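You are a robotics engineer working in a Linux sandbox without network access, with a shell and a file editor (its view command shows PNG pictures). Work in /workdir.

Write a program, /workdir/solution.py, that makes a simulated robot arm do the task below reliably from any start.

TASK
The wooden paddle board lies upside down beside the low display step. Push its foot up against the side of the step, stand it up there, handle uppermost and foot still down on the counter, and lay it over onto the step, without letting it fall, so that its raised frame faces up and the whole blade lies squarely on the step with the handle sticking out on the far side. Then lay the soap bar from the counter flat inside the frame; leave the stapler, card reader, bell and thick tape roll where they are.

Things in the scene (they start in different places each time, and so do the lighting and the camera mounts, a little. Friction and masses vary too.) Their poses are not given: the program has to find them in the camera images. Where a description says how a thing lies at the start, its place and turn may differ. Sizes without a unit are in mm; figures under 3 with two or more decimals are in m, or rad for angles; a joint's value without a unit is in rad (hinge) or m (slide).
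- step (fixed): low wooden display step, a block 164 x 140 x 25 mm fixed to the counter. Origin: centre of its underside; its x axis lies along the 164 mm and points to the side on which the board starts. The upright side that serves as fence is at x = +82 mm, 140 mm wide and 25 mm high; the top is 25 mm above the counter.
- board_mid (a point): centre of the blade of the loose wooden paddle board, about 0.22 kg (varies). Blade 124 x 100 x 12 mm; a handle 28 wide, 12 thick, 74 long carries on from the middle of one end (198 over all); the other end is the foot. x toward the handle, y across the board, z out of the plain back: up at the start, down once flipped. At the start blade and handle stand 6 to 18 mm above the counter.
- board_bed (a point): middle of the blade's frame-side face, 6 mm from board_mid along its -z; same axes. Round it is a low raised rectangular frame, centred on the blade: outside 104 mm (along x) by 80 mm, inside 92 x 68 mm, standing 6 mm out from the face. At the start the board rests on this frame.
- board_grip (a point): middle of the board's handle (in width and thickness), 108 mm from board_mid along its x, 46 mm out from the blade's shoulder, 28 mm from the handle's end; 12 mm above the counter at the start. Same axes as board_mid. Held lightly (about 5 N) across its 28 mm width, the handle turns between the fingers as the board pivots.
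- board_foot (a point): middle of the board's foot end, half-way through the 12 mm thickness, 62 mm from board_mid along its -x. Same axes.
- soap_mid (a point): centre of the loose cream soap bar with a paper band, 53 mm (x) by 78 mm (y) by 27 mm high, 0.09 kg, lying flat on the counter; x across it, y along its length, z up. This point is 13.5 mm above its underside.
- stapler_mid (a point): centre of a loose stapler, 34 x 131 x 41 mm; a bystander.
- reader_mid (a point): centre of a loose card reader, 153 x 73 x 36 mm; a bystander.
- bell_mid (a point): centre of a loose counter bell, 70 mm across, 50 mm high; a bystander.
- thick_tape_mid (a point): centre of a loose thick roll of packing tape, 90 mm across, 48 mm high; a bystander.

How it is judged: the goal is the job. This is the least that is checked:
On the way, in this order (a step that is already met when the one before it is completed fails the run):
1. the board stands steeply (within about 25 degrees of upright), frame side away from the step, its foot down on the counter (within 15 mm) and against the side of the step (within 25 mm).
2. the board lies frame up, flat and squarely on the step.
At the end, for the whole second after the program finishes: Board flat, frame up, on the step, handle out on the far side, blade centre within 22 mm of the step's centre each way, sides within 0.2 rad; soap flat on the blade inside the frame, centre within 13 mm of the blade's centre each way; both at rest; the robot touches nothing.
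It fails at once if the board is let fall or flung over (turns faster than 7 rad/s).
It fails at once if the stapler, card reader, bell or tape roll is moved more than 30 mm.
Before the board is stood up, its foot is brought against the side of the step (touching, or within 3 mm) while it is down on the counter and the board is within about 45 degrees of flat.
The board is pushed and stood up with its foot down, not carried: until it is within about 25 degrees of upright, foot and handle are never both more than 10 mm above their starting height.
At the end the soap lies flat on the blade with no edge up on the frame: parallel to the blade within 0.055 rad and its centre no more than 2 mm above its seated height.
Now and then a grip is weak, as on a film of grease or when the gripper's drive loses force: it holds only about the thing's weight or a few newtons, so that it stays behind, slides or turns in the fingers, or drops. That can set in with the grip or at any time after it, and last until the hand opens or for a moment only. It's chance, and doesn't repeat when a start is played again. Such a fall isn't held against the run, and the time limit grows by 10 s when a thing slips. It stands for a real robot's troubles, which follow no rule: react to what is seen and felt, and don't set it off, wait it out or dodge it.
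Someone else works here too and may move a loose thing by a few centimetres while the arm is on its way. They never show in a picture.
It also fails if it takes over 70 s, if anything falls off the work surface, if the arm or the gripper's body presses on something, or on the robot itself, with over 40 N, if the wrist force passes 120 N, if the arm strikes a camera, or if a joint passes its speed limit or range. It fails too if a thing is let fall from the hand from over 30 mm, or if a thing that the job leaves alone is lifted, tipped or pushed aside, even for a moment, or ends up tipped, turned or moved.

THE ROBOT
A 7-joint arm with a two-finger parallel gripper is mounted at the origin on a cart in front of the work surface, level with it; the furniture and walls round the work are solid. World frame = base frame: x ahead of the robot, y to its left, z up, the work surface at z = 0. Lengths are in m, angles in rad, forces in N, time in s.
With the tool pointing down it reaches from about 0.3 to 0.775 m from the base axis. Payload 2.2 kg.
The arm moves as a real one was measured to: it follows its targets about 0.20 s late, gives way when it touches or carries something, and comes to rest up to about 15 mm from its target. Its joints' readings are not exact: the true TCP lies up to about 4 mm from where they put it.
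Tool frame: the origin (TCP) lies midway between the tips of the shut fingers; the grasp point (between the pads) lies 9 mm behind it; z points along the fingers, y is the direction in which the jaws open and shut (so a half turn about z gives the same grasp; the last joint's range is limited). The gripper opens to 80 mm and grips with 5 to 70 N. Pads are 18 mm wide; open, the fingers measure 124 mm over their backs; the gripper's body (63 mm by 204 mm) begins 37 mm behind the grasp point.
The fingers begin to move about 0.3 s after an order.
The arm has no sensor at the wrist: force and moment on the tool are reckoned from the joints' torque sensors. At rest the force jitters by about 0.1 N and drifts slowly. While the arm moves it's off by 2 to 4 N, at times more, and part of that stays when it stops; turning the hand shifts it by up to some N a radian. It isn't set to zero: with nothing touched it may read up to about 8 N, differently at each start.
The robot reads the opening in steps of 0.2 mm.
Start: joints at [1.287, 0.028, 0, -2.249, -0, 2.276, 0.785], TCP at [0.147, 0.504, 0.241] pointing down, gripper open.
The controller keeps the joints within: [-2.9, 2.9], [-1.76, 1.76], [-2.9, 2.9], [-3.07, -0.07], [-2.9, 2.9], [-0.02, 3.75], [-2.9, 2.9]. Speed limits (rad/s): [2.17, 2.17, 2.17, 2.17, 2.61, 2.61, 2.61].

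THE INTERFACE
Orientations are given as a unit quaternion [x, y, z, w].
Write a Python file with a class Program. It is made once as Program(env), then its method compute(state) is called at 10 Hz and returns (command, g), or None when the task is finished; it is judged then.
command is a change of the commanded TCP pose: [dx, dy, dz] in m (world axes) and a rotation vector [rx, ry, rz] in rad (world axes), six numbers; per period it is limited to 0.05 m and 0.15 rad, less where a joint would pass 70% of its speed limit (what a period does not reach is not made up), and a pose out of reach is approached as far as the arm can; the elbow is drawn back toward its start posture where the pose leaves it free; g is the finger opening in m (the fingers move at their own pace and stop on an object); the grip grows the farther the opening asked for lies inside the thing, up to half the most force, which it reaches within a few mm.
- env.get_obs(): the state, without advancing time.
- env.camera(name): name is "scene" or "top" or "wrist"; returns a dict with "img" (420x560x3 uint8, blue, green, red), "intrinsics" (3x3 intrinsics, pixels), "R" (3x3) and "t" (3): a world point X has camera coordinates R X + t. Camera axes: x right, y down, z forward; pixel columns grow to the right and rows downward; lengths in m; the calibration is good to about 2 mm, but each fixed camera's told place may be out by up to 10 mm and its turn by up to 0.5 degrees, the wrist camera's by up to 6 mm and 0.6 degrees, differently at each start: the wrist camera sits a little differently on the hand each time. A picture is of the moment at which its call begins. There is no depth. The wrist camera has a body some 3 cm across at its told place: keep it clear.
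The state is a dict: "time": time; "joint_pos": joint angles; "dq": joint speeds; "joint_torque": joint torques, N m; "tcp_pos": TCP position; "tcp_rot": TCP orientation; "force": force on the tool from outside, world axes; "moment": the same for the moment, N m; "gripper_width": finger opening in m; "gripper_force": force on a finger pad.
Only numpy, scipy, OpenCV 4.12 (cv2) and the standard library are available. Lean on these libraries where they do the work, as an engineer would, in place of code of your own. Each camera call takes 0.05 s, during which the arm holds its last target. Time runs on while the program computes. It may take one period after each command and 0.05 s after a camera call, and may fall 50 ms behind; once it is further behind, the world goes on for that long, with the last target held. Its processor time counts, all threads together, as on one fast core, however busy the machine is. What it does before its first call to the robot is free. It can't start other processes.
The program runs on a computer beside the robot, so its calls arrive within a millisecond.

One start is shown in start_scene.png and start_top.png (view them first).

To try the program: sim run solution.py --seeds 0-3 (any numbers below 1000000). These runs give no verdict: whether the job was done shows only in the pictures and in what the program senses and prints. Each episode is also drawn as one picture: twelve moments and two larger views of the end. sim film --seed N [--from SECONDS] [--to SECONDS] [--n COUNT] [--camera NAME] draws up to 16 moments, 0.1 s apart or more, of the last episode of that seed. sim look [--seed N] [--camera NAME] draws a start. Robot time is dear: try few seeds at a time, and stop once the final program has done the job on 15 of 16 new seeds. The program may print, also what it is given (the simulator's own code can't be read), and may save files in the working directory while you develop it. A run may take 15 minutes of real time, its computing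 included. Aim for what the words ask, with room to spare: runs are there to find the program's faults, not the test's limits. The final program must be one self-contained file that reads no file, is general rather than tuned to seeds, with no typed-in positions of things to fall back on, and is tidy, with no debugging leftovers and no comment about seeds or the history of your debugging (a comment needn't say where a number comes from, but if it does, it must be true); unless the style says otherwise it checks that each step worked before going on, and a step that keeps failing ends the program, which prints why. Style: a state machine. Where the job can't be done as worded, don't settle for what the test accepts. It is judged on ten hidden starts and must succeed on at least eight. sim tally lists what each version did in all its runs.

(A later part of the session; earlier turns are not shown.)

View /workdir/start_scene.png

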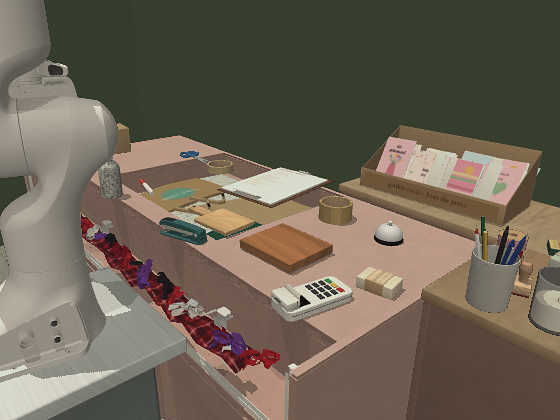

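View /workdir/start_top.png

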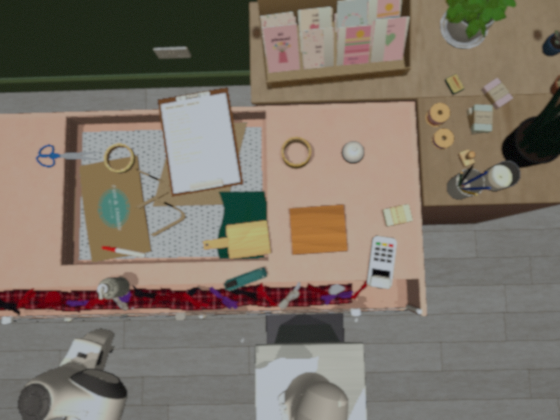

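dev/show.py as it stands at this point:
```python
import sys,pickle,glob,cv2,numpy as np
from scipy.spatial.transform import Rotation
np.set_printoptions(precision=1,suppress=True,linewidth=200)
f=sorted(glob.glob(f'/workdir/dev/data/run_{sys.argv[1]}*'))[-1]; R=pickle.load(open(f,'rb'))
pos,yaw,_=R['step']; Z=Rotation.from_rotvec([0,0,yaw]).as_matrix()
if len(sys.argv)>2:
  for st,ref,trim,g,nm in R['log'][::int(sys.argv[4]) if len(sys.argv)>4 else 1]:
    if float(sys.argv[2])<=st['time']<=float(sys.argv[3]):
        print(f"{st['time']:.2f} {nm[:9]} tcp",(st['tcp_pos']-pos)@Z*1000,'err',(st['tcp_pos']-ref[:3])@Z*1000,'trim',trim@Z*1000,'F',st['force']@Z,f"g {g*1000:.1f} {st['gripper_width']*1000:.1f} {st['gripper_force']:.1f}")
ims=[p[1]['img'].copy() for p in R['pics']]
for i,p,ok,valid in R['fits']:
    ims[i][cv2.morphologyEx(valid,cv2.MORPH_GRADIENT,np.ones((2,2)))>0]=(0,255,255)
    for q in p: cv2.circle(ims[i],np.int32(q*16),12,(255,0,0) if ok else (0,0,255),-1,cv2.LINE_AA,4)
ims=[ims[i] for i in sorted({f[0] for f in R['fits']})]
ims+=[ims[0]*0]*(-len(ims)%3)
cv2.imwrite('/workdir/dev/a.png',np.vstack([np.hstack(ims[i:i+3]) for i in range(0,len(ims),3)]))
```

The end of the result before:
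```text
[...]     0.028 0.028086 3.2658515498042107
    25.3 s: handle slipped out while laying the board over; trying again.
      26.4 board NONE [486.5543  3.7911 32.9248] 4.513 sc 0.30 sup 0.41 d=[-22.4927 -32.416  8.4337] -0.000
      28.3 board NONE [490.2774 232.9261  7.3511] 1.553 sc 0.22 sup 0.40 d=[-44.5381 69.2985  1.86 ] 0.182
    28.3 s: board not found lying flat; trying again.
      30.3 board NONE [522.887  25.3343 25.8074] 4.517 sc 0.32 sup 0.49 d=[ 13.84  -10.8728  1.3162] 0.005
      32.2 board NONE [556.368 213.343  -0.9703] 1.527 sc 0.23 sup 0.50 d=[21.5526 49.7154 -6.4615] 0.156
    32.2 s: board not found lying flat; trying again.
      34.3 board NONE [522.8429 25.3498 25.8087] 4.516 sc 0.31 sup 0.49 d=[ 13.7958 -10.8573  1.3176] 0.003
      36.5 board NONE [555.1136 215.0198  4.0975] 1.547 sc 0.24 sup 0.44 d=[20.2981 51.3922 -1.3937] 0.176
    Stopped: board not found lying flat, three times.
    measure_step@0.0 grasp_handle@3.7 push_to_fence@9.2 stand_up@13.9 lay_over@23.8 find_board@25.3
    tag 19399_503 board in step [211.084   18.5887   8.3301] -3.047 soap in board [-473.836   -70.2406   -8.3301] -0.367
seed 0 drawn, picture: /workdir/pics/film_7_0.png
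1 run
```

View /workdir/pics/film_7_0.png

```bash
cd /workdir; python3 dev/show.py 19399 3 14.5; python3 dev/show.py 19399 18.5 26
```

View /workdir/dev/a.png

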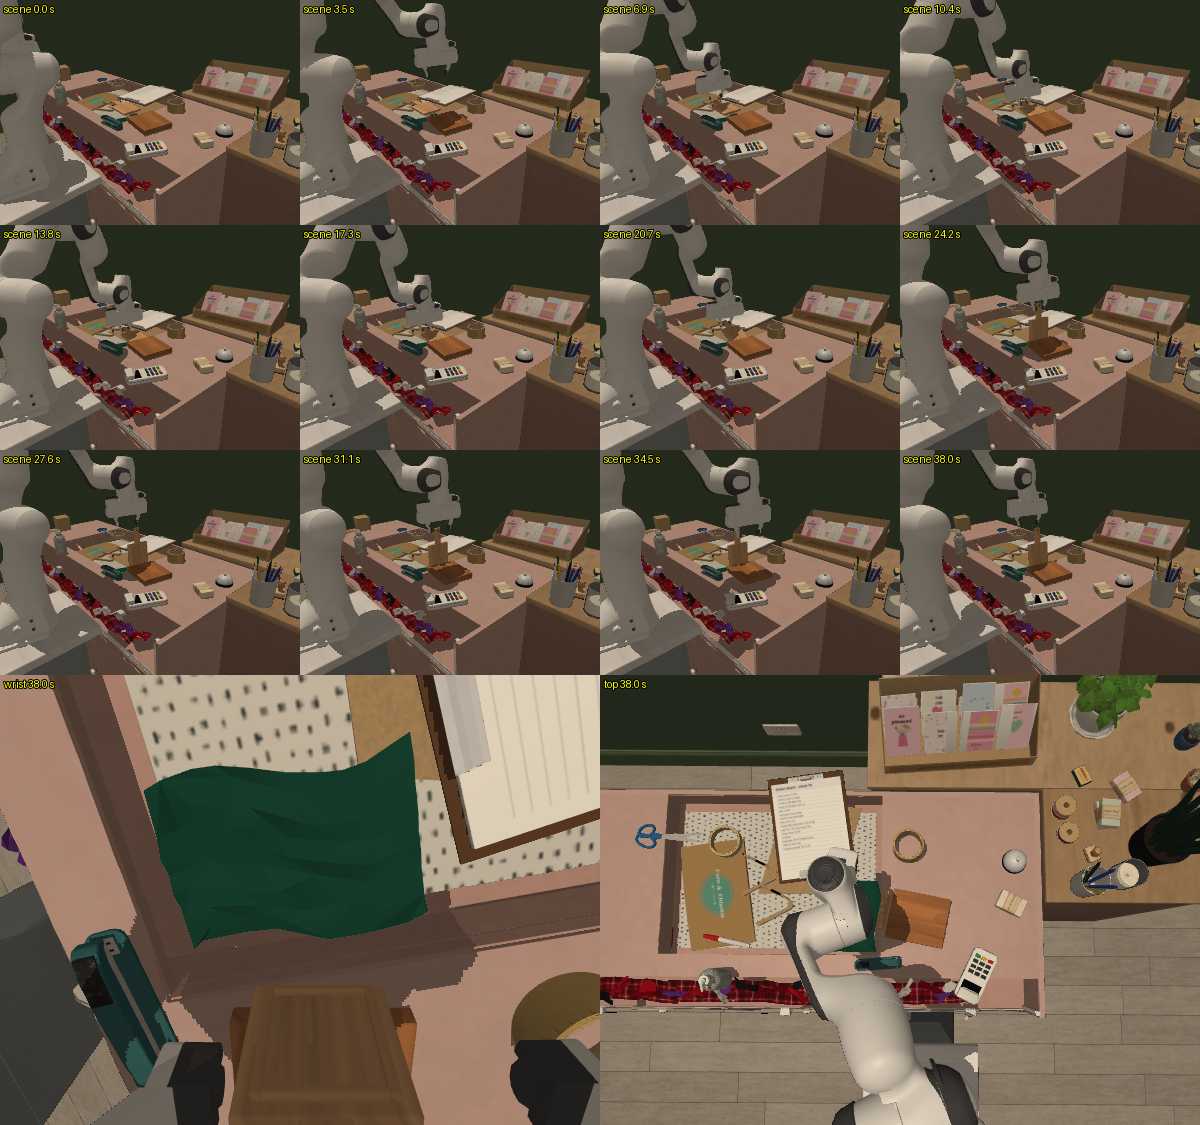

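```text
3.09 measure_s tcp [ 97.    6.8 212.7] err [-5.2  9.   2.2] trim [ 6.2 -4.2 -1.9] F [ 1.7  0.3 -3.2] g 80.0 80.0 0.0
3.19 measure_s tcp [ 97.8   1.4 210.4] err [-4.4  3.6 -0.1] trim [ 7.3 -5.  -1.9] F [ 1.1 -0.6 -2.7] g 80.0 80.0 0.0
3.29 measure_s tcp [101.2  -1.1 208.5] err [-1.   1.1 -2. ] trim [ 7.6 -5.3 -1.4] F [ 1.9  0.4 -3. ] g 80.0 80.0 0.0
3.39 measure_s tcp [104.6  -2.3 207.3] err [ 2.3 -0.1 -3.2] trim [ 7.  -5.3 -0.6] F [ 1.9  0.4 -2.8] g 80.0 80.0 0.0
3.49 measure_s tcp [106.4  -3.3 206.9] err [ 4.2 -1.  -3.6] trim [ 6.  -5.   0.3] F [ 2.9  2.  -2.4] g 80.0 80.0 0.0
3.59 measure_s tcp [106.7  -4.1 207.2] err [ 4.5 -1.9 -3.3] trim [ 4.8 -4.6  1.1] F [ 3.1  0.4 -3.7] g 80.0 80.0 0.0
3.69 grasp_han tcp [105.9  -4.8 207.8] err [-2.3 -3.4  0.3] trim [ 3.9 -3.9  1.8] F [ 2.3  0.5 -3.9] g 80.0 80.0 0.0
3.97 grasp_han tcp [103.4  -5.9 208.2] err [-20.8  -6.8   8.6] trim [ 4.  -3.   2.2] F [ 1.9  0.7 -3. ] g 80.0 80.0 0.0
4.07 grasp_han tcp [104.9  -5.3 208. ] err [-43.   -9.4  20.1] trim [ 4.  -2.1  2.5] F [ 2.2  0.2 -2.6] g 80.0 80.0 0.0
4.17 grasp_han tcp [111.6  -2.2 206.7] err [-65.1 -10.3  32.9] trim [ 3.9 -1.8  2.3] F [ 1.   0.1 -3.4] g 80.0 80.0 0.0
4.27 grasp_han tcp [125.9   3.5 202.3] err [-82.1  -9.   44.1] trim [ 3.8 -2.   2.1] F [ 0.5  0.3 -3.4] g 80.0 80.0 0.0
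4.37 grasp_han tcp [147.8   9.  194.2] err [-91.4  -7.9  51.4] trim [ 3.7 -2.5  1.7] F [ 0.4  0.7 -2.5] g 80.0 80.0 0.0
4.47 grasp_han tcp [175.2  14.5 182.2] err [-92.8  -6.4  53.6] trim [ 3.5 -3.   1.2] F [ 1.2 -0.1 -1.5] g 80.0 80.0 0.0
4.57 grasp_han tcp [205.8  20.2 167.4] err [-85.9  -4.1  50.5] trim [ 3.3 -3.7  0.6] F [ 1.3 -0.3 -2.6] g 80.0 80.0 0.0
4.67 grasp_han tcp [236.5  25.4 151.5] err [-71.3  -1.1  42.6] trim [ 3.1 -4.4  0.1] F [ 3.   1.1 -4. ] g 80.0 80.0 0.0
4.77 grasp_han tcp [264.4  29.7 136. ] err [-49.3   2.3  30. ] trim [ 3.  -5.  -0.3] F [ 2.4  1.9 -2.5] g 80.0 80.0 0.0
4.87 grasp_han tcp [287.   32.3 122.4] err [-26.7   5.   16.4] trim [ 3.  -5.7 -0.6] F [ 2.1  1.7 -3.4] g 80.0 80.0 0.0
4.97 grasp_han tcp [302.   32.8 111.9] err [-11.7   5.5   5.9] trim [ 3.2 -7.4 -0.7] F [ 2.2  1.6 -3.1] g 80.0 80.0 0.0
5.07 grasp_han tcp [308.8  31.  105.8] err [-4.9  3.6 -0.2] trim [ 3.6 -8.5 -0.2] F [ 2.1  0.6 -3.4] g 80.0 80.0 0.0
5.17 grasp_han tcp [310.8  28.  103.7] err [-2.9  0.7 -2.3] trim [ 4.3 -8.7  0.4] F [ 0.3  1.6 -1.8] g 80.0 80.0 0.0
5.27 grasp_han tcp [311.7  25.7 104.3] err [-2.  -1.6 -1.7] trim [ 4.8 -8.3  0.8] F [ 1.3  0.2 -2.6] g 80.0 80.0 0.0
5.37 grasp_han tcp [312.4  24.3 105.6] err [-1.2 -3.  -0.4] trim [ 5.1 -7.5  0.9] F [ 2.3  1.1 -2.2] g 80.0 80.0 0.0
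5.47 grasp_han tcp [313.1  23.6 106.4] err [-0.5 -3.7  0.4] trim [ 5.2 -6.6  0.8] F [ 1.7  0.9 -2.5] g 80.0 80.0 0.0
5.57 grasp_han tcp [313.4  23.2 106.6] err [-0.9 -4.2  6. ] trim [ 5.3 -5.6  0.6] F [ 1.2  0.5 -3.6] g 60.0 80.0 0.0
5.79 grasp_han tcp [314.3  23.6 106.7] err [-1.7 -4.2 19.6] trim [ 5.1 -4.6  0.6] F [ 1.7  0.1 -3.3] g 60.0 80.0 0.0
5.89 grasp_han tcp [314.8  23.8 106.1] err [-3.3 -4.5 36.5] trim [ 4.8 -3.7  0.6] F [ 1.5 -0.6 -2.9] g 60.0 80.0 0.0
5.99 grasp_han tcp [315.8  24.3 101.9] err [-4.4 -4.5 49.7] trim [ 4.4 -2.9  0.6] F [ 3.2  0.5 -1.7] g 60.0 80.0 0.0
6.09 grasp_han tcp [317.1  25.5  91.4] err [-4.9 -3.5 52.7] trim [ 4.  -2.4  0.6] F [ 2.2 -0.3 -3.7] g 60.0 73.8 0.0
6.19 grasp_han tcp [317.8  27.8  75.2] err [-4.8 -1.4 41.9] trim [ 4.  -2.4  0.6] F [ 0.4 -0.5 -2. ] g 60.0 64.4 0.0
6.29 grasp_han tcp [317.6  30.6  56.9] err [-5.   1.4 23.6] trim [ 4.5 -2.9  0.6] F [ 2.8  0.2 -2.3] g 60.0 60.4 0.0
6.39 grasp_han tcp [317.4  32.7  41.8] err [-5.2  3.5  8.4] trim [ 5.5 -3.8  0.7] F [ 0.8  0.2 -4.4] g 60.0 60.1 0.0
6.49 grasp_han tcp [318.   32.9  33.4] err [-4.6  3.7  0.1] trim [ 6.7 -4.7  0.8] F [ 1.6  0.8 -3.1] g 60.0 60.1 0.0
6.59 grasp_han tcp [319.5  31.6  31.6] err [-3.1  2.4 -1.7] trim [ 7.4 -5.3  1.3] F [ 2.2  0.7 -3. ] g 60.0 60.1 0.0
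6.69 grasp_han tcp [321.6  29.6  33.2] err [-1.   0.4 -0.1] trim [ 7.7 -5.4  1.3] F [ 2.9  0.1 -3.8] g 60.0 60.1 0.0
6.79 grasp_han tcp [323.5  28.1  35. ] err [ 1.  -1.1  3.3] trim [ 7.5 -5.2  0.9] F [ 1.7  1.8 -3.1] g 60.0 60.1 0.0
6.89 grasp_han tcp [324.8  27.5  36. ] err [ 2.2 -1.7  8.2] trim [ 6.9 -4.7  0.9] F [ 2.9  0.9 -2.5] g 60.0 60.1 0.0
6.99 grasp_han tcp [325.2  27.7  35.9] err [ 2.6 -1.5 13.6] trim [ 6.3 -4.4  0.9] F [ 2.3  1.1 -3.1] g 60.0 60.1 0.0
7.09 grasp_han tcp [325.   28.5  34.4] err [ 2.4 -0.7 18. ] trim [ 5.7 -4.2  0.9] F [ 2.8  1.5 -2.4] g 60.0 60.1 0.0
7.19 grasp_han tcp [324.1  29.7  31. ] err [ 1.6  0.5 20.1] trim [ 5.3 -4.3  0.9] F [ 3.3 -0.1 -3.6] g 60.0 60.1 0.0
7.29 grasp_han tcp [323.2  30.7  26.1] err [ 0.6  1.5 19.2] trim [ 5.1 -4.7  0.9] F [ 0.5  0.8 -3.2] g 60.0 60.1 0.0
7.39 grasp_han tcp [322.3  31.   20.4] err [-0.3  1.8 15. ] trim [ 5.2 -5.1  0.9] F [ 2.2 -0.2 -2.9] g 60.0 60.1 0.0
7.49 grasp_han tcp [321.7  30.9  14.7] err [-0.9  1.7  9.4] trim [ 5.4 -5.5  0.9] F [ 3.4  0.5 -1.9] g 60.0 60.1 0.0
7.59 grasp_han tcp [321.4  30.4  10.3] err [-1.2  1.2  5. ] trim [ 5.7 -5.8  0.9] F [ 2.8 -0.  -3.8] g 60.0 60.1 0.0
7.69 grasp_han tcp [321.5  29.7   7.9] err [-1.   0.5  2.6] trim [ 6.  -6.   0.9] F [ 2.9 -0.3 -3.2] g 60.0 60.1 0.0
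7.79 grasp_han tcp [322.1  29.    7.3] err [-0.5 -0.2  2. ] trim [ 6.1 -5.9  0.4] F [ 3.5 -0.2 -3.7] g 60.0 60.1 0.0
7.89 grasp_han tcp [322.7  28.5   7.7] err [ 0.1 -0.7  2.4] trim [ 6.1 -5.7 -0.2] F [ 2.4 -0.4 -2.6] g 60.0 60.1 0.0
7.99 grasp_han tcp [323.2  28.1   8.1] err [ 0.6 -1.1  2.7] trim [ 5.9 -5.5 -0.9] F [ 1.5  0.1 -2.9] g 60.0 60.1 0.0
8.09 grasp_han tcp [323.4  28.1   8. ] err [ 0.8 -1.1  2.7] trim [ 5.7 -5.2 -1.6] F [ 2.8 -0.2 -2.5] g 60.0 60.1 0.0
8.19 grasp_han tcp [323.5  28.2   7.6] err [ 0.9 -1.   2.3] trim [ 5.5 -5.  -2.2] F [ 2.  -0.2 -2.5] g 60.0 60.1 0.0
8.29 grasp_han tcp [323.4  28.3   7. ] err [ 0.9 -0.9  1.6] trim [ 5.3 -4.7 -2.6] F [ 1.4  0.9 -1.7] g 60.0 60.1 0.0
8.39 grasp_han tcp [323.3  28.5   6.2] err [ 0.7 -0.7  0.9] trim [ 5.1 -4.6 -2.8] F [ 1.3  1.3 -2. ] g 26.0 60.1 0.0
8.49 grasp_han tcp [323.2  28.6   5.5] err [ 0.6 -0.6  0.2] trim [ 5.  -4.4 -2.8] F [ 1.7 -0.1 -2.3] g 26.0 60.1 0.0
8.59 grasp_han tcp [323.1  28.7   5. ] err [ 0.5 -0.5 -0.3] trim [ 4.8 -4.3 -2.8] F [ 2.2  0.3 -2.9] g 26.0 60.1 0.0
8.69 grasp_han tcp [323.   28.8   4.7] err [ 0.4 -0.4 -0.6] trim [ 4.7 -4.2 -2.6] F [ 1.8  0.7 -2.6] g 26.0 60.1 0.0
8.79 grasp_han tcp [323.   28.8   4.7] err [ 0.4 -0.4 -0.7] trim [ 4.6 -4.1 -2.4] F [ 2.   0.3 -2.8] g 26.0 53.8 0.0
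8.89 grasp_han tcp [323.   28.8   4.7] err [ 0.4 -0.4 -0.6] trim [ 4.5 -4.  -2.3] F [ 2.2  0.5 -2.6] g 26.0 44.3 0.0
8.99 grasp_han tcp [323.   28.8   4.7] err [ 0.4 -0.4 -0.7] trim [ 4.4 -3.9 -2.1] F [ 1.9  0.5 -2.5] g 26.0 34.4 0.0
9.09 grasp_han tcp [323.   28.8   4.7] err [ 0.4 -0.4 -0.7] trim [ 4.3 -3.8 -1.9] F [ 0.8  1.9 -1.8] g 26.0 27.7 35.0
9.19 push_to_f tcp [323.   28.8   4.7] err [ 1.7  0.3 -0.7] trim [ 4.2 -3.7 -1.8] F [ 0.6  1.6 -1.4] g 26.0 27.7 35.0
9.29 push_to_f tcp [323.   28.8   4.6] err [ 5.2  2.2 -0.7] trim [ 4.1 -3.6 -1.6] F [ 0.9  1.3 -1.4] g 26.0 27.7 35.0
9.39 push_to_f tcp [323.   28.8   4.6] err [10.3  4.9 -0.7] trim [ 4.  -3.5 -1.4] F [ 2.2  1.7 -1.8] g 26.0 27.7 35.0
9.49 push_to_f tcp [322.7  28.3   4.7] err [16.4  7.9 -0.6] trim [ 3.9 -3.3 -1.3] F [ 3.   0.3 -4.6] g 26.0 27.7 35.0
9.59 push_to_f tcp [320.8  26.5   4.7] err [21.6  9.9 -0.6] trim [ 3.8 -2.9 -1.1] F [ 3.5  1.7 -3.2] g 26.0 27.7 35.0
9.69 push_to_f tcp [316.8  22.9   4.7] err [25.  10.3 -0.6] trim [ 3.4 -2.3 -1. ] F [ 2.8  0.5 -4.5] g 26.0 27.7 35.0
9.79 push_to_f tcp [311.6  18.2   4.6] err [26.9  9.4 -0.7] trim [ 2.9 -1.3 -0.8] F [ 4.6  2.1 -2. ] g 26.0 27.7 35.0
9.89 push_to_f tcp [306.1  13.3   4.5] err [27.8  8.  -0.8] trim [ 2.2  0.  -0.6] F [3.2 3.  1.4] g 26.0 27.7 35.0
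9.99 push_to_f tcp [300.9   9.1   4.4] err [27.8  6.5 -1. ] trim [ 1.3  1.7 -0.3] F [4.8 3.2 0.4] g 26.0 27.7 35.0
10.09 push_to_f tcp [295.4   5.7   4.5] err [25.8  5.  -0.8] trim [ 0.3  3.4 -0.1] F [7.1 1.5 2. ] g 26.0 27.7 35.0
10.19 push_to_f tcp [289.7   3.    4.5] err [21.3  3.  -0.8] trim [-0.5  5.   0.1] F [5.4 1.5 0.7] g 26.0 27.7 35.0
10.29 push_to_f tcp [284.2   1.2   4.5] err [15.8  1.2 -0.8] trim [-1.3  6.4  0.3] F [6.4 0.2 0.1] g 26.0 27.7 35.0
10.39 push_to_f tcp [279.9   0.4   4.5] err [11.5  0.4 -0.8] trim [-1.9  7.6  0.5] F [ 6.5  0.6 -1.6] g 26.0 27.7 35.0
10.49 push_to_f tcp [277.2   0.5   4.6] err [ 8.8  0.5 -0.8] trim [-3.9  7.5  0.7] F [ 6.1 -0.5 -1.1] g 26.0 27.7 35.0
10.59 push_to_f tcp [275.9   1.    4.6] err [ 7.5  1.  -0.8] trim [-5.8  7.2  0.9] F [ 5.3 -1.8 -0.3] g 26.0 27.7 35.0
10.69 push_to_f tcp [274.7   1.5   4.5] err [ 6.3  1.5 -0.8] trim [-7.4  6.8  1.1] F [ 5.5 -2.  -0.7] g 26.0 27.7 35.0
10.79 push_to_f tcp [273.2   1.9   4.5] err [ 4.8  1.9 -0.8] trim [-8.6  6.4  1.3] F [ 4.9 -0.5 -0.2] g 26.0 27.7 35.0
10.89 push_to_f tcp [271.6   2.1   4.5] err [ 3.2  2.1 -0.9] trim [-9.4  5.8  1.5] F [ 5.3 -0.3 -0.2] g 26.0 27.7 35.0
10.99 push_to_f tcp [270.    2.2   4.5] err [ 1.6  2.2 -0.8] trim [-9.8  5.3  1.7] F [ 5.6 -1.2 -2.5] g 26.0 27.7 35.0
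11.09 push_to_f tcp [268.9   2.1   4.5] err [ 0.5  2.1 -0.8] trim [-9.9  4.8  1.9] F [ 4.6  0.3 -2.1] g 26.0 27.7 35.0
11.19 push_to_f tcp [268.1   2.    4.5] err [-0.3  2.  -0.8] trim [-9.8  4.3  2.1] F [ 4.3  0.8 -2.6] g 26.0 27.7 35.0
11.29 push_to_f tcp [267.5   1.8   4.5] err [-0.9  1.8 -0.8] trim [-9.6  3.8  2.3] F [ 3.6  1.9 -2.8] g 26.0 27.7 35.0
11.39 push_to_f tcp [267.1   1.7   4.5] err [-1.3  1.7 -0.9] trim [-9.3  3.4  2.5] F [ 4.2  1.9 -2.1] g 26.0 27.7 35.0
11.49 push_to_f tcp [266.9   1.6   4.5] err [-1.6  1.6 -0.9] trim [-8.9  3.   2.7] F [ 4.1  1.9 -2.6] g 26.0 27.7 35.0
11.59 push_to_f tcp [266.7   1.5   4.4] err [-1.7  1.5 -0.9] trim [-8.5  2.6  3. ] F [ 4.5  1.6 -2. ] g 26.0 27.7 35.0
11.69 push_to_f tcp [266.7   1.6   4.4] err [-1.7  1.6 -0.9] trim [-8.1  2.2  3.2] F [ 4.   1.9 -1.8] g 26.0 27.7 35.0
11.79 push_to_f tcp [266.7   1.5   4.4] err [ 0.3  1.5 -0.9] trim [-7.6  1.8  3.4] F [ 3.9  1.3 -2.3] g 26.0 27.7 35.0
11.89 push_to_f tcp [266.7   1.5   4.4] err [ 2.3  1.5 -0.9] trim [-7.6  1.4  3.7] F [ 3.6  0.9 -2.1] g 26.0 27.7 35.0
11.99 push_to_f tcp [266.5   1.4   4.5] err [ 4.1  1.4 -0.9] trim [-7.6  1.1  3.9] F [ 4.2  0.7 -2.5] g 26.0 27.7 35.0
12.09 push_to_f tcp [265.7   1.    4.5] err [ 5.3  1.  -0.8] trim [-7.6  0.8  4.1] F [ 4.4  0.5 -1.9] g 26.0 27.7 35.0
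12.19 push_to_f tcp [264.    0.2   4.5] err [ 5.6  0.2 -0.8] trim [-7.6  0.8  4.3] F [ 4.4  0.4 -3.5] g 26.0 27.7 35.0
12.29 push_to_f tcp [261.8  -0.8   4.5] err [ 5.4 -0.8 -0.8] trim [-7.6  1.   4.5] F [ 5.   1.8 -2.2] g 26.0 27.7 35.0
12.39 push_to_f tcp [261.   -1.1   4.6] err [ 6.6 -1.1 -0.8] trim [-7.6  1.2  4.7] F [ 6.4  1.9 -1.8] g 26.0 27.7 35.0
12.49 push_to_f tcp [261.   -0.9   4.6] err [ 8.6 -0.9 -0.8] trim [-7.6  1.5  4.8] F [ 7.6 -0.1 -2. ] g 26.0 27.7 35.0
12.59 push_to_f tcp [260.8  -0.5   4.6] err [10.4 -0.5 -0.8] trim [-7.6  1.6  5. ] F [ 8.9  0.1 -3. ] g 26.0 27.7 35.0
12.69 push_to_f tcp [260.7  -0.1   4.7] err [12.3 -0.1 -0.7] trim [-7.6  1.6  5.2] F [ 9.4 -0.3 -3.8] g 26.0 27.7 35.0
12.79 push_to_f tcp [260.7  -0.1   5. ] err [14.3 -0.1 -0.4] trim [-7.6  1.6  5.3] F [11.2 -1.4 -4. ] g 26.0 27.7 35.0
12.89 push_to_f tcp [260.7  -0.1   5.3] err [16.3 -0.1 -0. ] trim [-7.6  1.6  5.3] F [10.7 -1.3 -3.4] g 26.0 27.7 35.0
12.99 push_to_f tcp [260.7  -0.1   5.7] err [18.3 -0.1  0.4] trim [-7.6  1.7  5.2] F [10.8 -1.6 -3.6] g 26.0 27.7 35.0
13.09 push_to_f tcp [260.6  -0.1   6. ] err [20.2 -0.1  0.7] trim [-7.6  1.7  5. ] F [12.5 -1.8 -3.5] g 26.0 27.7 35.0
13.19 push_to_f tcp [260.6  -0.1   6.3] err [22.2 -0.1  1. ] trim [-7.6  1.7  4.8] F [13.3 -1.7 -3.5] g 26.0 27.7 35.0
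13.29 push_to_f tcp [260.6  -0.1   6.5] err [24.2 -0.1  1.1] trim [-7.6  1.7  4.5] F [12.9 -1.3 -4.3] g 26.0 27.7 35.0
13.39 push_to_f tcp [260.5  -0.1   6.6] err [26.1 -0.1  1.2] trim [-7.6  1.8  4.2] F [13.9 -0.9 -3.9] g 26.0 27.7 35.0
13.49 push_to_f tcp [260.5  -0.1   6.6] err [28.1 -0.1  1.3] trim [-7.6  1.8  3.9] F [15.1  0.1 -4.1] g 26.0 27.7 35.0
13.59 push_to_f tcp [260.4  -0.1   6.6] err [30.  -0.1  1.3] trim [-7.6  1.8  3.6] F [16.  -0.3 -4.1] g 26.0 27.7 35.0
13.69 push_to_f tcp [260.4  -0.1   6.6] err [0. 0. 0.] trim [-7.6  1.8  3.6] F [16.9 -0.5 -3.9] g 26.0 27.7 35.0
13.79 push_to_f tcp [260.5  -0.    6.6] err [0.1 0.1 0. ] trim [-7.7  1.8  3.6] F [15.2 -1.  -4. ] g 26.0 27.7 35.0
13.89 stand_up tcp [260.9   0.3   6.7] err [0.5 0.4 0.1] trim [-7.8  1.7  3.5] F [ 8.7 -0.4 -3.4] g 25.5 27.7 35.0
13.99 stand_up tcp [261.1   1.    6.7] err [0.7 1.1 0.1] trim [-8.   1.4  3.5] F [ 7.6 -0.1 -3.8] g 25.5 27.7 35.0
14.09 stand_up tcp [261.1   1.2   6.8] err [0.7 1.3 0.2] trim [-8.1  1.1  3.5] F [ 7.6 -0.7 -5.2] g 25.5 27.7 35.0
14.19 stand_up tcp [261.1   1.2   7. ] err [0.7 1.3 0.4] trim [-8.3  0.8  3.4] F [ 6.9 -1.5 -4.9] g 25.5 27.7 35.0
14.29 stand_up tcp [261.    1.1   7.1] err [0.6 1.2 0.5] trim [-8.4  0.5  3.3] F [ 7.  -1.3 -5.5] g 25.5 27.7 35.0
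14.39 stand_up tcp [261.    1.    7.2] err [0.6 1.1 0.6] trim [-8.6  0.2  3.1] F [ 6.4 -1.6 -5.5] g 25.8 27.7 35.0
14.49 stand_up tcp [261.    0.8   7.3] err [0.6 0.9 0.7] trim [-8.7 -0.1  2.9] F [ 6.3 -2.5 -5.6] g 25.8 27.7 35.0
18.59 stand_up tcp [260.7   0.1   6.6] err [0.3 0.2 0. ] trim [-12.3  -2.7  -0.8] F [ 8.  -1.7 -5.2] g 27.8 27.9 16.3
18.69 stand_up tcp [260.7   0.1   6.6] err [0.3 0.2 0.1] trim [-12.4  -2.8  -0.8] F [ 8.  -1.6 -5.4] g 27.8 27.9 16.3
18.79 stand_up tcp [260.7   0.1   6.6] err [0.3 0.2 0.1] trim [-12.5  -2.8  -0.8] F [ 8.  -1.2 -5.6] g 27.8 27.9 8.9
18.89 stand_up tcp [260.7   0.1   6.6] err [0.3 0.2 0. ] trim [-12.5  -2.9  -0.8] F [ 8.  -1.2 -5.4] g 28.0 27.9 8.9
18.99 stand_up tcp [260.7   0.1   6.6] err [0.3 0.2 0. ] trim [-12.6  -2.9  -0.9] F [ 7.9 -1.2 -5.6] g 28.0 27.9 8.9
19.09 stand_up tcp [260.6   0.1   6.6] err [0.2 0.2 0. ] trim [-12.6  -3.   -0.9] F [ 7.9 -1.3 -5.6] g 28.0 27.9 8.9
19.19 stand_up tcp [260.6   0.1   6.6] err [0.2 0.2 0.1] trim [-12.7  -3.   -0.9] F [ 8.2 -1.1 -5.6] g 28.0 27.9 8.9
19.29 stand_up tcp [260.    0.1   6.5] err [-0.4  0.2 -0.1] trim [-12.6  -3.1  -0.9] F [ 6.6 -0.1 -5.3] g 28.0 28.1 2.9
19.39 stand_up tcp [258.6  -0.1   6.2] err [ 3.2 -0.1  2.7] trim [-12.2  -3.1  -0.8] F [ 6.3  1.  -4.8] g 28.0 28.1 3.3
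19.49 stand_up tcp [258.3  -0.    6.1] err [ 2.8 -0.   1.3] trim [-12.1  -3.1  -0.9] F [ 6.9 -0.1 -4.4] g 28.0 28.1 3.4
19.59 stand_up tcp [258.   -0.1   5.8] err [ 2.5 -0.1 -1.3] trim [-12.   -3.1  -1.1] F [ 8.9  0.2 -3.8] g 28.0 28.1 3.4
19.69 stand_up tcp [257.1  -0.3   5.2] err [ 1.6 -0.3 -5. ] trim [-12.   -3.   -1.4] F [ 7.8  1.1 -2. ] g 28.0 28.1 3.6
19.79 stand_up tcp [257.   -0.3   5.1] err [ 1.6 -0.3 -8.9] trim [-12.4  -3.   -1.4] F [ 7.8  1.6 -2.1] g 28.0 28.1 3.6
19.89 stand_up tcp [257.   -0.3   5.1] err [  1.8  -0.3 -13.4] trim [-12.8  -2.9  -1.4] F [ 8.1  1.6 -2.4] g 28.0 28.1 3.6
19.99 stand_up tcp [257.1  -0.4   5.2] err [  2.3  -0.4 -18.5] trim [-13.1  -2.8  -1.4] F [ 8.1  1.1 -2.6] g 28.0 28.1 3.6
20.09 stand_up tcp [257.2  -0.8   6.1] err [  3.1  -0.8 -23.3] trim [-13.5  -2.6  -1.4] F [ 8.6  1.2 -4.1] g 28.0 28.1 3.3
20.19 stand_up tcp [257.2  -2.4   8.6] err [  4.1  -2.4 -27.1] trim [-13.7  -2.   -1.4] F [ 6.7  1.1 -4.5] g 28.0 28.1 3.1
20.29 stand_up tcp [257.1  -4.   12.9] err [  5.4  -4.  -29.5] trim [-14.   -1.   -1.4] F [ 6.9  1.4 -4.7] g 28.0 28.1 4.1
20.39 stand_up tcp [256.8  -4.7  18.4] err [  6.9  -4.7 -31. ] trim [-14.2   0.2  -1.5] F [ 7.7  0.3 -3.3] g 28.0 28.1 4.3
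20.49 stand_up tcp [255.9  -4.7  24.9] err [  8.4  -4.7 -31.8] trim [-14.3   1.4  -1.5] F [ 6.6  1.1 -5.1] g 28.0 28.1 3.8
20.59 stand_up tcp [254.3  -4.2  31.9] err [  9.6  -4.2 -32.3] trim [-14.3   2.4  -1.5] F [ 7.5  0.9 -4.6] g 28.0 28.1 3.3
20.69 stand_up tcp [252.   -3.6  39.4] err [ 10.7  -3.6 -32.4] trim [-14.1   3.3  -1.4] F [ 6.6  1.2 -3.8] g 28.0 28.1 3.6
20.79 stand_up tcp [249.2  -3.1  47.1] err [ 11.9  -3.1 -32.3] trim [-13.6   4.1  -1.3] F [ 3.2 -0.8 -3.2] g 28.0 28.1 0.8
20.89 stand_up tcp [244.3  -3.   54.6] err [ 11.6  -3.  -32.6] trim [-12.6   4.8  -0.8] F [ 5.3  1.1 -4.4] g 28.0 28.1 2.3
20.99 stand_up tcp [240.3  -2.8  62.5] err [ 12.7  -2.8 -32.7] trim [-11.5   5.5  -0.2] F [ 3.9 -0.2 -2.7] g 28.0 28.1 2.4
21.09 stand_up tcp [236.2  -2.5  70.6] err [ 14.4  -2.5 -32.5] trim [-10.4   6.1   0.5] F [ 4.  -0.7 -4.4] g 28.0 28.1 2.6
21.19 stand_up tcp [231.7  -2.3  78.7] err [ 16.1  -2.3 -32. ] trim [-9.2  6.7  1.2] F [ 4.3 -0.9 -3.3] g 28.0 28.1 2.8
21.29 stand_up tcp [226.6  -2.2  86.9] err [ 17.7  -2.2 -31. ] trim [-8.   7.3  2. ] F [ 4.6  0.9 -5.3] g 28.0 28.1 3.0
21.39 stand_up tcp [221.1  -2.   95.1] err [ 19.5  -2.  -29.5] trim [-6.9  7.8  3. ] F [ 2.  -0.8 -4.2] g 28.0 28.1 3.4
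21.49 stand_up tcp [215.2  -1.7 103. ] err [ 21.   -1.7 -27.9] trim [-5.9  8.2  3.9] F [ 3.  -0.3 -5.2] g 28.0 28.1 3.8
21.59 stand_up tcp [208.7  -1.3 110.4] err [ 22.5  -1.3 -26.1] trim [-5.   8.5  4.9] F [ 2.1 -1.5 -5.8] g 28.0 28.1 4.0
21.69 stand_up tcp [201.8  -0.9 117.6] err [ 23.6  -0.9 -24.2] trim [-4.1  8.7  5.9] F [ 2.1  0.5 -4.2] g 28.0 28.1 3.8
21.79 stand_up tcp [194.7  -0.4 124.4] err [ 24.8  -0.4 -21.9] trim [-3.4  8.9  6.9] F [ 3.  -0.2 -4.2] g 28.0 28.1 3.4
21.89 stand_up tcp [187.5  -0.  130.9] err [ 25.8  -0.  -19.4] trim [-2.9  8.9  7.8] F [ 1.2 -1.6 -6. ] g 28.0 28.1 3.3
21.99 stand_up tcp [180.    0.4 137. ] err [ 26.6   0.4 -16.6] trim [-2.5  8.8  8.5] F [ 2.4 -0.5 -4.8] g 28.0 28.1 3.4
22.09 stand_up tcp [172.4   0.6 142.5] err [ 27.    0.6 -14. ] trim [-2.2  8.6  9. ] F [ 2.2  0.2 -5.7] g 28.0 28.1 3.4
22.19 stand_up tcp [164.4   0.8 147.4] err [ 26.9   0.8 -11.5] trim [-2.1  8.4  9.4] F [ 3.7 -0.5 -5.9] g 28.0 28.1 3.2
22.29 stand_up tcp [156.3   0.9 151.4] err [26.3  0.9 -9.2] trim [-2.   8.2  9.7] F [ 2.8 -1.5 -4.4] g 28.0 28.1 2.8
22.39 stand_up tcp [148.2   0.9 154.7] err [25.4  0.9 -7.3] trim [-1.9  8.   9.9] F [ 2.  -0.3 -5.5] g 28.0 28.1 2.4
22.49 stand_up tcp [140.2   0.9 157.3] err [24.   0.9 -5.8] trim [-1.8  7.7 10.1] F [ 2.1 -0.2 -5.9] g 28.0 28.1 2.1
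22.59 stand_up tcp [132.5   0.9 159.3] err [22.5  0.9 -4.4] trim [-1.8  7.5 10.3] F [ 1.9  0.8 -5.3] g 28.0 28.1 1.8
22.69 stand_up tcp [125.3   0.8 160.9] err [20.8  0.8 -3.3] trim [-1.8  7.3 10.5] F [ 2.7 -0.5 -5.8] g 28.0 28.1 1.6
22.79 stand_up tcp [118.5   0.9 162.2] err [18.9  0.9 -2.2] trim [-1.8  7.1 10.6] F [ 4.1 -0.6 -4.9] g 28.0 28.1 1.4
22.89 stand_up tcp [112.4   0.9 163.3] err [16.8  0.9 -1.2] trim [-1.8  6.9 10.7] F [ 3.  -0.8 -4.5] g 28.0 28.1 1.3
22.99 stand_up tcp [106.9   0.9 164.1] err [14.5  0.9 -0.4] trim [-1.8  6.6 10.7] F [ 0.7 -0.7 -3.8] g 28.0 28.1 1.4
23.09 stand_up tcp [102.    1.  164.5] err [12.1  1.   0.1] trim [-1.8  6.4 10.6] F [ 1.3 -0.9 -4.8] g 28.0 28.1 1.7
23.19 stand_up tcp [ 97.9   1.1 164.7] err [9.4 1.1 0.3] trim [-1.8  6.1 10.6] F [ 3.4  2.7 -5.8] g 28.0 28.1 2.1
23.29 stand_up tcp [ 94.7   1.2 164.7] err [6.7 1.2 0.3] trim [-1.8  5.8 10.5] F [ 3.5 -0.1 -5.5] g 28.0 28.1 2.1
23.39 stand_up tcp [ 92.3   1.2 164.8] err [4.3 1.2 0.4] trim [-1.8  5.5 10.5] F [ 2.2  0.3 -5.6] g 28.0 28.1 2.2
23.49 stand_up tcp [ 90.8   1.2 164.9] err [2.8 1.2 0.5] trim [-1.8  5.2 10.3] F [ 3.6 -0.1 -4.5] g 28.0 28.1 2.0
23.59 stand_up tcp [ 90.    1.1 165. ] err [2.  1.1 0.6] trim [-2.2  4.9 10.2] F [ 1.5 -1.6 -5.3] g 28.0 28.1 2.0
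23.69 stand_up tcp [ 89.7   1.1 165. ] err [1.7 1.1 0.6] trim [-2.7  4.7 10.1] F [ 0.8  0.2 -4.5] g 28.0 28.1 1.9
23.79 lay_over tcp [ 89.3   1.  165. ] err [ 1.8  1.  -0.5] trim [-3.   4.4  9.9] F [ 1.5 -0.2 -5.1] g 28.0 28.1 1.8
23.89 lay_over tcp [ 88.8   0.8 165. ] err [ 2.4  0.8 -0.5] trim [-3.2  4.2  9.8] F [ 1.7 -0.3 -6.1] g 28.0 28.1 1.6
23.99 lay_over tcp [ 87.9   0.5 165.3] err [0. 0. 0.] trim [-3.2  4.2  9.8] F [ 2.2  0.5 -5.3] g 60.0 28.1 0.3
24.09 lay_over tcp [ 86.9   0.1 166.3] err [-1.  -0.5  1. ] trim [-2.9  4.3  9.5] F [ 1.6 -1.2 -5.6] g 60.0 28.1 0.8
24.19 lay_over tcp [ 86.    0.1 166.9] err [-2.  -0.4  1.5] trim [-2.4  4.4  9.1] F [ 1.7 -0.7 -4. ] g 60.0 28.1 0.9
24.29 lay_over tcp [ 86.    0.5 167. ] err [-2.  -0.   1.7] trim [-2.   4.4  8.7] F [ 1.4 -0.8 -3.8] g 60.0 28.1 0.5
24.39 lay_over tcp [ 86.6   0.7 167.5] err [-1.4  0.2  2.2] trim [-1.6  4.4  8.2] F [ 1.3 -0.7 -2.1] g 60.0 34.2 0.0
24.49 lay_over tcp [ 87.1   0.7 168.2] err [-0.8  0.2  2.8] trim [-1.4  4.3  7.5] F [ 2.2  0.9 -2.9] g 60.0 43.7 0.0
24.59 lay_over tcp [ 87.4   0.7 168.5] err [-0.6  0.2  3.2] trim [-1.3  4.3  6.7] F [ 3.5  0.6 -2.2] g 60.0 53.8 0.0
24.69 lay_over tcp [ 87.5   0.8 168.4] err [-0.5  0.3  3.1] trim [-1.1  4.2  5.9] F [ 3.3  1.3 -2.5] g 60.0 59.1 0.0
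24.79 lay_over tcp [ 87.5   0.9 168.3] err [-0.5  0.4  3. ] trim [-1.   4.1  5.2] F [ 3.4  1.7 -2.6] g 60.0 59.9 0.0
24.89 lay_over tcp [ 87.4   1.1 168.1] err [-0.5  0.6 -1.2] trim [-0.9  3.9  4.5] F [ 2.9  1.6 -3.2] g 60.0 60.1 0.0
24.99 lay_over tcp [ 87.4   1.3 167.8] err [ -0.6   0.8 -10.1] trim [-0.7  3.8  4.5] F [ 2.2  0.2 -3.1] g 60.0 60.1 0.0
25.09 lay_over tcp [ 87.4   1.3 167.8] err [ -0.6   0.8 -18.8] trim [-0.6  3.6  4.5] F [ 2.1  0.1 -3.6] g 60.0 60.1 0.0
25.19 lay_over tcp [ 87.6   0.8 169.5] err [ -0.4   0.3 -21.1] trim [-0.5  3.5  4.5] F [ 2.5  0.1 -5.1] g 60.0 60.1 0.0
25.29 find_boar tcp [ 88.1  -0.5 174.3] err [  5.6  -1.  -16.1] trim [-0.6  3.7  4.5] F [ 2.6 -0.3 -2.7] g 80.0 60.1 0.0
25.39 find_boar tcp [ 88.4  -1.  180.8] err [19.9 -1.4 -9.6] trim [0.  4.1 4.7] F [ 1.7 -2.3 -2.6] g 80.0 60.1 0.0
25.49 find_boar tcp [ 87.3  -1.1 186.2] err [37.9 -1.4 -4.1] trim [0.2 4.5 5.7] F [ 2.7  0.2 -1.1] g 80.0 60.1 0.0
25.59 find_boar tcp [ 82.3  -1.8 189.1] err [53.8 -2.  -1.1] trim [0.2 5.1 6. ] F [ 3.5 -0.9 -2.5] g 80.0 60.1 0.0
25.69 find_boar tcp [ 70.6  -2.9 189.6] err [61.2 -3.  -0.5] trim [0.2 5.3 6.1] F [ 3.3 -0.  -2.5] g 80.0 66.2 0.0
25.79 find_boar tcp [ 51.7  -4.3 189.1] err [56.3 -4.3 -0.9] trim [0.2 5.7 6.2] F [ 3.  -0.4 -3.4] g 80.0 75.7 0.0
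25.89 find_boar tcp [ 29.6  -5.4 188.7] err [39.6 -5.4 -1.3] trim [0.2 6.2 6.3] F [ 2.3 -0.3 -2.9] g 80.0 79.4 0.0
25.99 find_boar tcp [  9.1  -5.6 188.6] err [19.1 -5.6 -1.4] trim [0.2 7.6 6.7] F [ 1.5  0.8 -1.9] g 80.0 80.0 0.0
```

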